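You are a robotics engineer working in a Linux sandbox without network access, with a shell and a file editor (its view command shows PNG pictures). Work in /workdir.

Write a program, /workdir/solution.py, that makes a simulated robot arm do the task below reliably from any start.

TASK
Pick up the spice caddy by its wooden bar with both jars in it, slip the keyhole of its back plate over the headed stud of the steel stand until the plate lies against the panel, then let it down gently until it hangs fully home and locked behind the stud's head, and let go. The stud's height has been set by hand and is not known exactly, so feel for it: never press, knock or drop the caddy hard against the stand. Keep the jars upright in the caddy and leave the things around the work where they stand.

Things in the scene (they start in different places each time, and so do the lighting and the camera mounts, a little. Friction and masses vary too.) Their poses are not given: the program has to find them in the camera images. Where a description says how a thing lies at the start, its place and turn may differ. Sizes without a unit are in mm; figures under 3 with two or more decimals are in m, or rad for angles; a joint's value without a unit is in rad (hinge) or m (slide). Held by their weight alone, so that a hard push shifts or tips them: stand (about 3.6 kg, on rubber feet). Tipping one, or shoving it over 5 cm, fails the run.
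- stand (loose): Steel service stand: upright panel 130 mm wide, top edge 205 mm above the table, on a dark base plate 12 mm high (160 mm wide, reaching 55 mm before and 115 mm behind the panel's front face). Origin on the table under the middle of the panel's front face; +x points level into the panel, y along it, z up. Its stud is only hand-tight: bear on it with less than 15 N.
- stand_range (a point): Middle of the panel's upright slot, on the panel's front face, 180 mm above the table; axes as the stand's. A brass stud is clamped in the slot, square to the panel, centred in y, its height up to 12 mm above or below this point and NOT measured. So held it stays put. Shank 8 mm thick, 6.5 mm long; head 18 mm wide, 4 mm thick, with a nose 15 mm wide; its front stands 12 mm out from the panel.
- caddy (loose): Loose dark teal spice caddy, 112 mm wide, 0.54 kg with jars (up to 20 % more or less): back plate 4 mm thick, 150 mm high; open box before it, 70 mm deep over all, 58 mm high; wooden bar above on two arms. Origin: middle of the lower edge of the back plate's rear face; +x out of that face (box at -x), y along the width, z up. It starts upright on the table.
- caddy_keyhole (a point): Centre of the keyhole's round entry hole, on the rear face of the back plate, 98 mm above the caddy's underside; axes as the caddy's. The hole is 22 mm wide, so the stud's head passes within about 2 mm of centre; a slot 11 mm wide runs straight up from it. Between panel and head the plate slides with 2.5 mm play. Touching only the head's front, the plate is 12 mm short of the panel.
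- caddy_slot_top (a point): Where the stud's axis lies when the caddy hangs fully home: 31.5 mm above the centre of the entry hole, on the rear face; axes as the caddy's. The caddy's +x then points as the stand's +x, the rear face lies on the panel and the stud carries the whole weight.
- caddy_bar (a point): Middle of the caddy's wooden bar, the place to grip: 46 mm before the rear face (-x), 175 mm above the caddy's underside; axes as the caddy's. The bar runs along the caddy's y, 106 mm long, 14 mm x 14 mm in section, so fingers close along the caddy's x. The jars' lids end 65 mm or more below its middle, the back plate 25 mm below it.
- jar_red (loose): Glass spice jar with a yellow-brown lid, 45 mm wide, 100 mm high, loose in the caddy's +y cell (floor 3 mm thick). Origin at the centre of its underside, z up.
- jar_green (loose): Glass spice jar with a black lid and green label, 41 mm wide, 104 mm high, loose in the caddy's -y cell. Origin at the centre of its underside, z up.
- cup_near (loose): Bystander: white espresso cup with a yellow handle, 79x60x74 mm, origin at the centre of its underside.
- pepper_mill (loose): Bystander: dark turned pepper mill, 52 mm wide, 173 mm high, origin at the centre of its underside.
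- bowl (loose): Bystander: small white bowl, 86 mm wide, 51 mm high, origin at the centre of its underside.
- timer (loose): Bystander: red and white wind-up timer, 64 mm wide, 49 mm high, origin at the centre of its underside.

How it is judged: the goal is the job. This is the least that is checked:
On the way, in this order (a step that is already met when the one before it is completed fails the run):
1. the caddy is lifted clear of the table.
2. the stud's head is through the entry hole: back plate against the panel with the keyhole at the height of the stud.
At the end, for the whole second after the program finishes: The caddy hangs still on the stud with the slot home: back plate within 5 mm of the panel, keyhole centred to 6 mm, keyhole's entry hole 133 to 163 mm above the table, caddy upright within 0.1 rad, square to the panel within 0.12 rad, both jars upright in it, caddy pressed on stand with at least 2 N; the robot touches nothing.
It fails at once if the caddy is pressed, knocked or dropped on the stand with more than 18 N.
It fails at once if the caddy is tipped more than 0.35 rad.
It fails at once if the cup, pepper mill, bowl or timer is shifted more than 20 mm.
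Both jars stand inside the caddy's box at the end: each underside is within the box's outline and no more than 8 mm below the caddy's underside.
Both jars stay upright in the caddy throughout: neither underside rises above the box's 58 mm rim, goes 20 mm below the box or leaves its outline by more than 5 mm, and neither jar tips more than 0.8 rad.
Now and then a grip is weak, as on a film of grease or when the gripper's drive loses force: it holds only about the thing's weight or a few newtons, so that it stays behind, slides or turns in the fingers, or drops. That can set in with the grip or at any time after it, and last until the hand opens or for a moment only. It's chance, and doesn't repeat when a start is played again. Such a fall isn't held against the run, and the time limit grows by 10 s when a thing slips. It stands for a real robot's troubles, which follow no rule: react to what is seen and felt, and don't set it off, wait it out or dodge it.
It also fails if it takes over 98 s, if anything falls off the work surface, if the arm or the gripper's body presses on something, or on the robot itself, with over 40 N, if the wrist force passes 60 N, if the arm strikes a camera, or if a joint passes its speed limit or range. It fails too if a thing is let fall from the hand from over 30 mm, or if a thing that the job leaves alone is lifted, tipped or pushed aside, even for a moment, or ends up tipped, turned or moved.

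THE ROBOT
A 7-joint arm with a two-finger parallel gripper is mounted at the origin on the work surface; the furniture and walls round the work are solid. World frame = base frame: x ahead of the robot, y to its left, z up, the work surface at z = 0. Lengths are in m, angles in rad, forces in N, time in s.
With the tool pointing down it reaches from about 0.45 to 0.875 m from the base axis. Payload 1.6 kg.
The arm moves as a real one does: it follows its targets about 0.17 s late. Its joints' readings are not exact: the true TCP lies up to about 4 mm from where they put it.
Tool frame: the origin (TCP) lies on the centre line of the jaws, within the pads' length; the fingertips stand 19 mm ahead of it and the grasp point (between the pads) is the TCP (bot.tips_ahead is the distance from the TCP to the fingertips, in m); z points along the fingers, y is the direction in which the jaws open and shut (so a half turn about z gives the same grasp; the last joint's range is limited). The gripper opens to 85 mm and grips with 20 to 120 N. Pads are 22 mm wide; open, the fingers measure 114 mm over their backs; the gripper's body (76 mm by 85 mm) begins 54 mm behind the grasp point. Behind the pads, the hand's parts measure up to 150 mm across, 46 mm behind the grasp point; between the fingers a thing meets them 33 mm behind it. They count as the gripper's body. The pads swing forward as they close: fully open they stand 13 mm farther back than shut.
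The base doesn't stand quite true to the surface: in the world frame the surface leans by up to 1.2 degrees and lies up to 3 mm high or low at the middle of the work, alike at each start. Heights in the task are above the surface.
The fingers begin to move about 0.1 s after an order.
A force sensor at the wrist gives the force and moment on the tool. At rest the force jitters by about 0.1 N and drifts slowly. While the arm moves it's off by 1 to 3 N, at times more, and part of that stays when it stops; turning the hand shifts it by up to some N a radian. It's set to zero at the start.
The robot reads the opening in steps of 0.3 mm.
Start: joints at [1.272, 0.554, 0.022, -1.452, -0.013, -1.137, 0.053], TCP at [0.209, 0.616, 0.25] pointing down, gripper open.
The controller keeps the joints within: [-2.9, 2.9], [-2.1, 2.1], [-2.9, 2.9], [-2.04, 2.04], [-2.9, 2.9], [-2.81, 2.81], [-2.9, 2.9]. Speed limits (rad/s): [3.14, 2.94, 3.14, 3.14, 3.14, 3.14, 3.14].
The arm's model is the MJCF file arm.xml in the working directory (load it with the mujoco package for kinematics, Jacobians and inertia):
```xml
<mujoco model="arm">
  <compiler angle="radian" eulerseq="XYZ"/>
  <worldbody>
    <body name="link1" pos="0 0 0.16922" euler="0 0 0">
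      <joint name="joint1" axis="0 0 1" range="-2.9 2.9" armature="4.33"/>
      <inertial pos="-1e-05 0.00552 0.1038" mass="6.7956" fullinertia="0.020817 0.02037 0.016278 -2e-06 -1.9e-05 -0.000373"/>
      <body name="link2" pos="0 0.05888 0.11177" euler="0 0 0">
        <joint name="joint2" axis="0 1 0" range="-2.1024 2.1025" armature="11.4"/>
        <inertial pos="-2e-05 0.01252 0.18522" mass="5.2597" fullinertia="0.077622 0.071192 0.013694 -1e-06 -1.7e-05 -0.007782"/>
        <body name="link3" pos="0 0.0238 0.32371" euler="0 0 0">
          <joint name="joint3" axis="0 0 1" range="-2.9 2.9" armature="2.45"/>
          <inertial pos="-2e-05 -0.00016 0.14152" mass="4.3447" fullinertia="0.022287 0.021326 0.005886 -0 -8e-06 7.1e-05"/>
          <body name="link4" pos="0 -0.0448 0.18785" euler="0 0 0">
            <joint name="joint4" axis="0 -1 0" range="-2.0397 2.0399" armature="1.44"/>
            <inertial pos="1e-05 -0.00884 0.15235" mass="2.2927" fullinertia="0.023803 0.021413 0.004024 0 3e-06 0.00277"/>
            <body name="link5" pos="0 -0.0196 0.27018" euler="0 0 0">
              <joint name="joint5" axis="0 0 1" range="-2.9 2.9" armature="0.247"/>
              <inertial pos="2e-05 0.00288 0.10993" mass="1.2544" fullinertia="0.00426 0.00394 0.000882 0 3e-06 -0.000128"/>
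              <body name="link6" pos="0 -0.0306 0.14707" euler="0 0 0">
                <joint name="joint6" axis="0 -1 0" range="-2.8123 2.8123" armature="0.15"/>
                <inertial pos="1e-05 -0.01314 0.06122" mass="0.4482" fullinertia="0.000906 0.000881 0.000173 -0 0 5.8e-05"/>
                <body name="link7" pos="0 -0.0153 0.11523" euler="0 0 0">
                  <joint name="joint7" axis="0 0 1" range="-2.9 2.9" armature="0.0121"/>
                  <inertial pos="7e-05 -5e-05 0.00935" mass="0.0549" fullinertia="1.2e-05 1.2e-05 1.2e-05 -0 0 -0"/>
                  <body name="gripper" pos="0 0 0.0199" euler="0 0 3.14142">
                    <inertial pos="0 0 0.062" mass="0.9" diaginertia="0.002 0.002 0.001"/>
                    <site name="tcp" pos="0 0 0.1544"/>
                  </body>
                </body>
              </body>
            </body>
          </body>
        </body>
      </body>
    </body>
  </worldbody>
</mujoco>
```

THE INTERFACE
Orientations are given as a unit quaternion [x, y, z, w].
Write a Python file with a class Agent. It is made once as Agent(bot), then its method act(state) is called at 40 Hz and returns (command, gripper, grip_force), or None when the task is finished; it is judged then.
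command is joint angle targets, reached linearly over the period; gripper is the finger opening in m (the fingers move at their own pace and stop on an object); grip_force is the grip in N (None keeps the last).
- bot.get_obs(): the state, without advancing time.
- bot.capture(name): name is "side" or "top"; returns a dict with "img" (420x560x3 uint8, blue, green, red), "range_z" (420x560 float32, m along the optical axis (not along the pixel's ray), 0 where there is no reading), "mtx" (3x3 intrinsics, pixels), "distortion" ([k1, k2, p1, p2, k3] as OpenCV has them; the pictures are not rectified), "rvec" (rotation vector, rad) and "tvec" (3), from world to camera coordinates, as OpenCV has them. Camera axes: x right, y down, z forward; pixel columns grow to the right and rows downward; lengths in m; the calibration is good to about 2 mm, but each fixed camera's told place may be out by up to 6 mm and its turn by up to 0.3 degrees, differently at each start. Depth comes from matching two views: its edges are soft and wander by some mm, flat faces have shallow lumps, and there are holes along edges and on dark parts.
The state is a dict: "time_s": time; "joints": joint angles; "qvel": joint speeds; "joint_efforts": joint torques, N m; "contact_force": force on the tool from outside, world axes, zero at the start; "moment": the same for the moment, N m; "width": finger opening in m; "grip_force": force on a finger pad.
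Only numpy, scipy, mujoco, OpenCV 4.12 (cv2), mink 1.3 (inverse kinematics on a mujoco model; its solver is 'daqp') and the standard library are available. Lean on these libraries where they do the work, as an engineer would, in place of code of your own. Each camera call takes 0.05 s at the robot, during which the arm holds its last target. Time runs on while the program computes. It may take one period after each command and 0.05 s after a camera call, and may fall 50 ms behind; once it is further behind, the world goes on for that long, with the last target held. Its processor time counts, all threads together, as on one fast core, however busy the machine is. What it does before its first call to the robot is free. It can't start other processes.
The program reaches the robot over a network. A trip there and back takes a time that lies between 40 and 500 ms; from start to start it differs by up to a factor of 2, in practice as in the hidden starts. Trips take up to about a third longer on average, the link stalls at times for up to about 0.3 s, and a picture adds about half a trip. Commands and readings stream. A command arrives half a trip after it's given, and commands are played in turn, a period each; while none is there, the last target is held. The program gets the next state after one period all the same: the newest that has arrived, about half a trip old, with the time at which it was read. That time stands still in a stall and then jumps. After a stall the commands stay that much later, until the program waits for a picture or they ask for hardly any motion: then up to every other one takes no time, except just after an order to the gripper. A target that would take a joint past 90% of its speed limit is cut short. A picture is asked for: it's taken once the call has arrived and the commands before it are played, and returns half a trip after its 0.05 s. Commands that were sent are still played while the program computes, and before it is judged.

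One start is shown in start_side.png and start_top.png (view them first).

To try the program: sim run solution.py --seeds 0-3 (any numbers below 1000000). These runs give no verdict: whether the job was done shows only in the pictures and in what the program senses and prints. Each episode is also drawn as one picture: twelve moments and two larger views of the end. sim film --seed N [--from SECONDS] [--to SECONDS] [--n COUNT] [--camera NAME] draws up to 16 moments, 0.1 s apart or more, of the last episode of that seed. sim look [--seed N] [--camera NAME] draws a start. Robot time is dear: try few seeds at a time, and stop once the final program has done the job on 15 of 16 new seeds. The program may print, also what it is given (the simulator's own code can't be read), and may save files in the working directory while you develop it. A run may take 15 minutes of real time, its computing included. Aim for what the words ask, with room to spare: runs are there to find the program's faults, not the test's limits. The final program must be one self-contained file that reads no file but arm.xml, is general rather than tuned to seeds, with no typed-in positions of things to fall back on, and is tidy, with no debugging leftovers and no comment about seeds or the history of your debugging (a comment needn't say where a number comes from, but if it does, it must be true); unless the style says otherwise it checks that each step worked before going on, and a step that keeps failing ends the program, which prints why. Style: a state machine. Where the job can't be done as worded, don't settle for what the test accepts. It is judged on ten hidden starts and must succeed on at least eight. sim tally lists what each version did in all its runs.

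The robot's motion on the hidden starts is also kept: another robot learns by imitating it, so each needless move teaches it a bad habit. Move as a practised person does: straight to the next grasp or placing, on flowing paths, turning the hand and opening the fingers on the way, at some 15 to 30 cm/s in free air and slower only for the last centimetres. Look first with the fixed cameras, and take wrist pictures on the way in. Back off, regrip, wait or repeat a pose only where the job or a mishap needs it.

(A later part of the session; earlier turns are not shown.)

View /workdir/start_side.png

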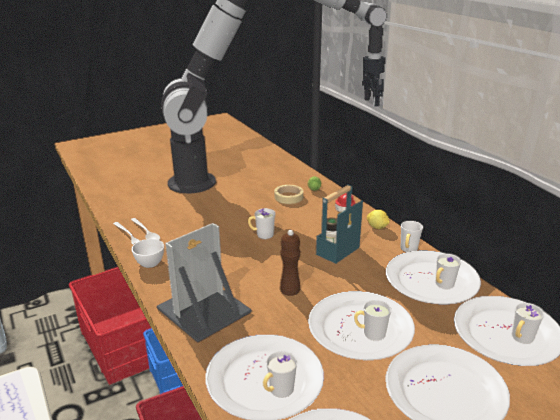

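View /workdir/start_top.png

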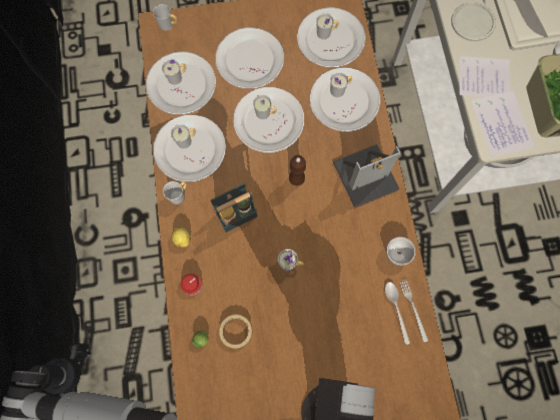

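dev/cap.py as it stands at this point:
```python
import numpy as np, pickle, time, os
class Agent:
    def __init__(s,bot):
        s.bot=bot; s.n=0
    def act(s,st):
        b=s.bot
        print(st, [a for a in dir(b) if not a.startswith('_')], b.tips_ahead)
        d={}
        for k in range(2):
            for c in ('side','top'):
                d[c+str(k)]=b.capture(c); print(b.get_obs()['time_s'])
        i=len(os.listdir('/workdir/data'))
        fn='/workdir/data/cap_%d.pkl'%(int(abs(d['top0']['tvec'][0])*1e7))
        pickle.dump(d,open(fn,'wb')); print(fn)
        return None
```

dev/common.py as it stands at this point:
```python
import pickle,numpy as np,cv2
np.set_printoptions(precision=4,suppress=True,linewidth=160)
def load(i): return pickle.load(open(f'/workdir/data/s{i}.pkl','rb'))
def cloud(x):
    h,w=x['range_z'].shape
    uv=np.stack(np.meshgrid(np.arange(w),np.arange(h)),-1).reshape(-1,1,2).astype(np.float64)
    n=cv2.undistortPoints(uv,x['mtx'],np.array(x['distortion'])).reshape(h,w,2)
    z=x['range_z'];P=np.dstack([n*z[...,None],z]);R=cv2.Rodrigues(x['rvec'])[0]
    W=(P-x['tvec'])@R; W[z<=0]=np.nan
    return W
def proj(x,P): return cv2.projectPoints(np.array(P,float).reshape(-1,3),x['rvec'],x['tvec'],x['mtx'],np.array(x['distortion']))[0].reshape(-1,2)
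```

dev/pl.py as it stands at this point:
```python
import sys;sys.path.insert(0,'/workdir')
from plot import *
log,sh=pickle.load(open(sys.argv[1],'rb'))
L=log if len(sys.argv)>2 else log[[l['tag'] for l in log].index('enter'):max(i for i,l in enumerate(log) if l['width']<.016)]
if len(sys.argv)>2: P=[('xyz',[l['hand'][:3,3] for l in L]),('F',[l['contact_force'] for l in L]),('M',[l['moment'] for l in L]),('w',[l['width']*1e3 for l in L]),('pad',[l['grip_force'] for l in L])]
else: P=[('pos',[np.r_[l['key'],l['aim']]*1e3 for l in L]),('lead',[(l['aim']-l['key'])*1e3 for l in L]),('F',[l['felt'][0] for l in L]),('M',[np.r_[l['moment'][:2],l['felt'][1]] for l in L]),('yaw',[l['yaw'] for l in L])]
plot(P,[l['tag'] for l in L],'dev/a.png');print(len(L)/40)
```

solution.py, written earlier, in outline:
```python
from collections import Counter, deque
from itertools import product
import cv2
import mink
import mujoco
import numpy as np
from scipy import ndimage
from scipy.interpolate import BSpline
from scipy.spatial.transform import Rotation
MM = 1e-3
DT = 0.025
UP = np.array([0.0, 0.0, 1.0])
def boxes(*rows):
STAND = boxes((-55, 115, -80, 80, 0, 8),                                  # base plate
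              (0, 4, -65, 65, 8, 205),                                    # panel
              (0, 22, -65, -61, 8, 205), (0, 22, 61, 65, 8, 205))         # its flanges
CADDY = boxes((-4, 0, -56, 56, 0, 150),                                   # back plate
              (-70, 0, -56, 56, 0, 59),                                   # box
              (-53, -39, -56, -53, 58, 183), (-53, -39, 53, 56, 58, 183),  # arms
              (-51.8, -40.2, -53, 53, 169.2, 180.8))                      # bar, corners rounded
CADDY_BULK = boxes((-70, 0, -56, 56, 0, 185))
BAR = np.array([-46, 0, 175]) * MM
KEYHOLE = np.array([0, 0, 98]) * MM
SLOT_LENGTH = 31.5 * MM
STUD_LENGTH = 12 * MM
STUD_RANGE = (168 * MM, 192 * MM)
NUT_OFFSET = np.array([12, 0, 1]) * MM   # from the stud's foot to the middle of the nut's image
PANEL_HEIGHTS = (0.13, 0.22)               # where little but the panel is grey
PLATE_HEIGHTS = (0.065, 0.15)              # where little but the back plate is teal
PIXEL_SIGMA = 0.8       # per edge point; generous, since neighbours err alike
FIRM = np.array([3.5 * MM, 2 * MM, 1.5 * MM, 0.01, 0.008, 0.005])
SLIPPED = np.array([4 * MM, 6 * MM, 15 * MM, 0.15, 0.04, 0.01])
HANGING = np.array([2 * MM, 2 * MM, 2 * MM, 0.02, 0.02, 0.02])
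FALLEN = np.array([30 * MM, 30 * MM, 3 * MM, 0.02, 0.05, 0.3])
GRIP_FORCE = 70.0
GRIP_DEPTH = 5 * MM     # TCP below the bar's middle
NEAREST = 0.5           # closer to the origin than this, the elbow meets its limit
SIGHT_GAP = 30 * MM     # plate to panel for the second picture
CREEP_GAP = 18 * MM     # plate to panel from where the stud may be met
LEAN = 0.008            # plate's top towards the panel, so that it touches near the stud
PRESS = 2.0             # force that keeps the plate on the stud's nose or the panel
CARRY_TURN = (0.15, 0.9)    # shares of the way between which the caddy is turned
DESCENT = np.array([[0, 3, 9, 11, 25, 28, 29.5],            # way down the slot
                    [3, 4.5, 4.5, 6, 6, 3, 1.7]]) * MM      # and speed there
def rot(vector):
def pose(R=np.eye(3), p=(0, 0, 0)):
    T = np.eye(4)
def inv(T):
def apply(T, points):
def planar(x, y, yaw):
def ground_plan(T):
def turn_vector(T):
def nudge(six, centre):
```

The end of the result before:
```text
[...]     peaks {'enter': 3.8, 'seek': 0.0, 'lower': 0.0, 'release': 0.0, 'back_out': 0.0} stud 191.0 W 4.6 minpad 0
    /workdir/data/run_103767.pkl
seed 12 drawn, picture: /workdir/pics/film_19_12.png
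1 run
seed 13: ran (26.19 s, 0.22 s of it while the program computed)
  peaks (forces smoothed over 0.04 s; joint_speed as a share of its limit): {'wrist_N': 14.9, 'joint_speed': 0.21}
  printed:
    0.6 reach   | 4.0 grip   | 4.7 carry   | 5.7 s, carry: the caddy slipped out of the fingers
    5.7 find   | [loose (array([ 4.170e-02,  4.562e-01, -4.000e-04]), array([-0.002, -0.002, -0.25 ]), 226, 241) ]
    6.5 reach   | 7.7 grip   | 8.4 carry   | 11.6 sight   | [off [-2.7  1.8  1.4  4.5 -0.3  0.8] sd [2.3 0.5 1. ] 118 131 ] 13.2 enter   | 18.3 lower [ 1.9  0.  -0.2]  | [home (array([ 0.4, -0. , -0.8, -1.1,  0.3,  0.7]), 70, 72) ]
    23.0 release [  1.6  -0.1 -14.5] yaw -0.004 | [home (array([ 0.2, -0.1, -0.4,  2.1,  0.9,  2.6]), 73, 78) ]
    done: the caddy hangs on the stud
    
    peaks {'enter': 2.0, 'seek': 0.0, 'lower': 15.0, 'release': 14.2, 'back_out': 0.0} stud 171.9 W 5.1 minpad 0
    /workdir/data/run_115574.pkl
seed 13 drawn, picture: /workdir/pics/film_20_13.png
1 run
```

```bash
cd /workdir; sim run dev/cap.py --seeds 10 | tail -3; mv data/cap_*.pkl data/s10.pkl; python - <<'E'
import sys;sys.path[:0]=['/workdir','/workdir/dev']
from common import *
from solution import *
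d=load(10);cv2.imwrite('dev/a.png',cv2.resize(np.hstack([d['side0']['img'],d['top0']['img']]),None,fx=1.7,fy=1.7))
for c in('side','top'):
    P,col=View(d[c+'0']).cloud();k=(P[:,2]>.095)&(P[:,2]<.15);print(c,(is_teal(col)&k).sum())
    for lo,hi in((-.4,-.08),(.08,.4)):
        m=k&(P[:,1]>lo)&(P[:,1]<hi)&(P[:,0]<.75);print(m.sum(),np.percentile(col[m],[20,50,80],axis=0).tolist())
E
python dev/pl.py data/run_115574.pkl all; cp dev/a.png dev/b.png;python - <<'E'
import sys;sys.path[:0]=['/workdir','/workdir/dev']
from common import *
d=load(10);cv2.imwrite('dev/a.png',cv2.resize(np.hstack([d['side0']['img'],d['top0']['img']]),None,fx=1.7,fy=1.7))
E
```

View /workdir/dev/a.png

View /workdir/dev/b.png

View /workdir/pics/film_19_12.png

```text
    0.9083
    /workdir/data/cap_1520162.pkl
1 run
side 0
722 [[70.0, 79.0, 83.0], [75.0, 84.0, 88.0], [82.0, 90.0, 96.80000000000007]]
493 [[104.0, 105.0, 108.0], [126.0, 126.0, 129.0], [129.0, 129.0, 132.0]]
top 39
192 [[50.0, 55.0, 53.0], [75.0, 93.0, 89.5], [91.0, 132.60000000000002, 168.60000000000002]]
108 [[81.0, 82.4, 87.0], [85.0, 85.0, 89.0], [86.0, 87.0, 91.0]]
22.15
```

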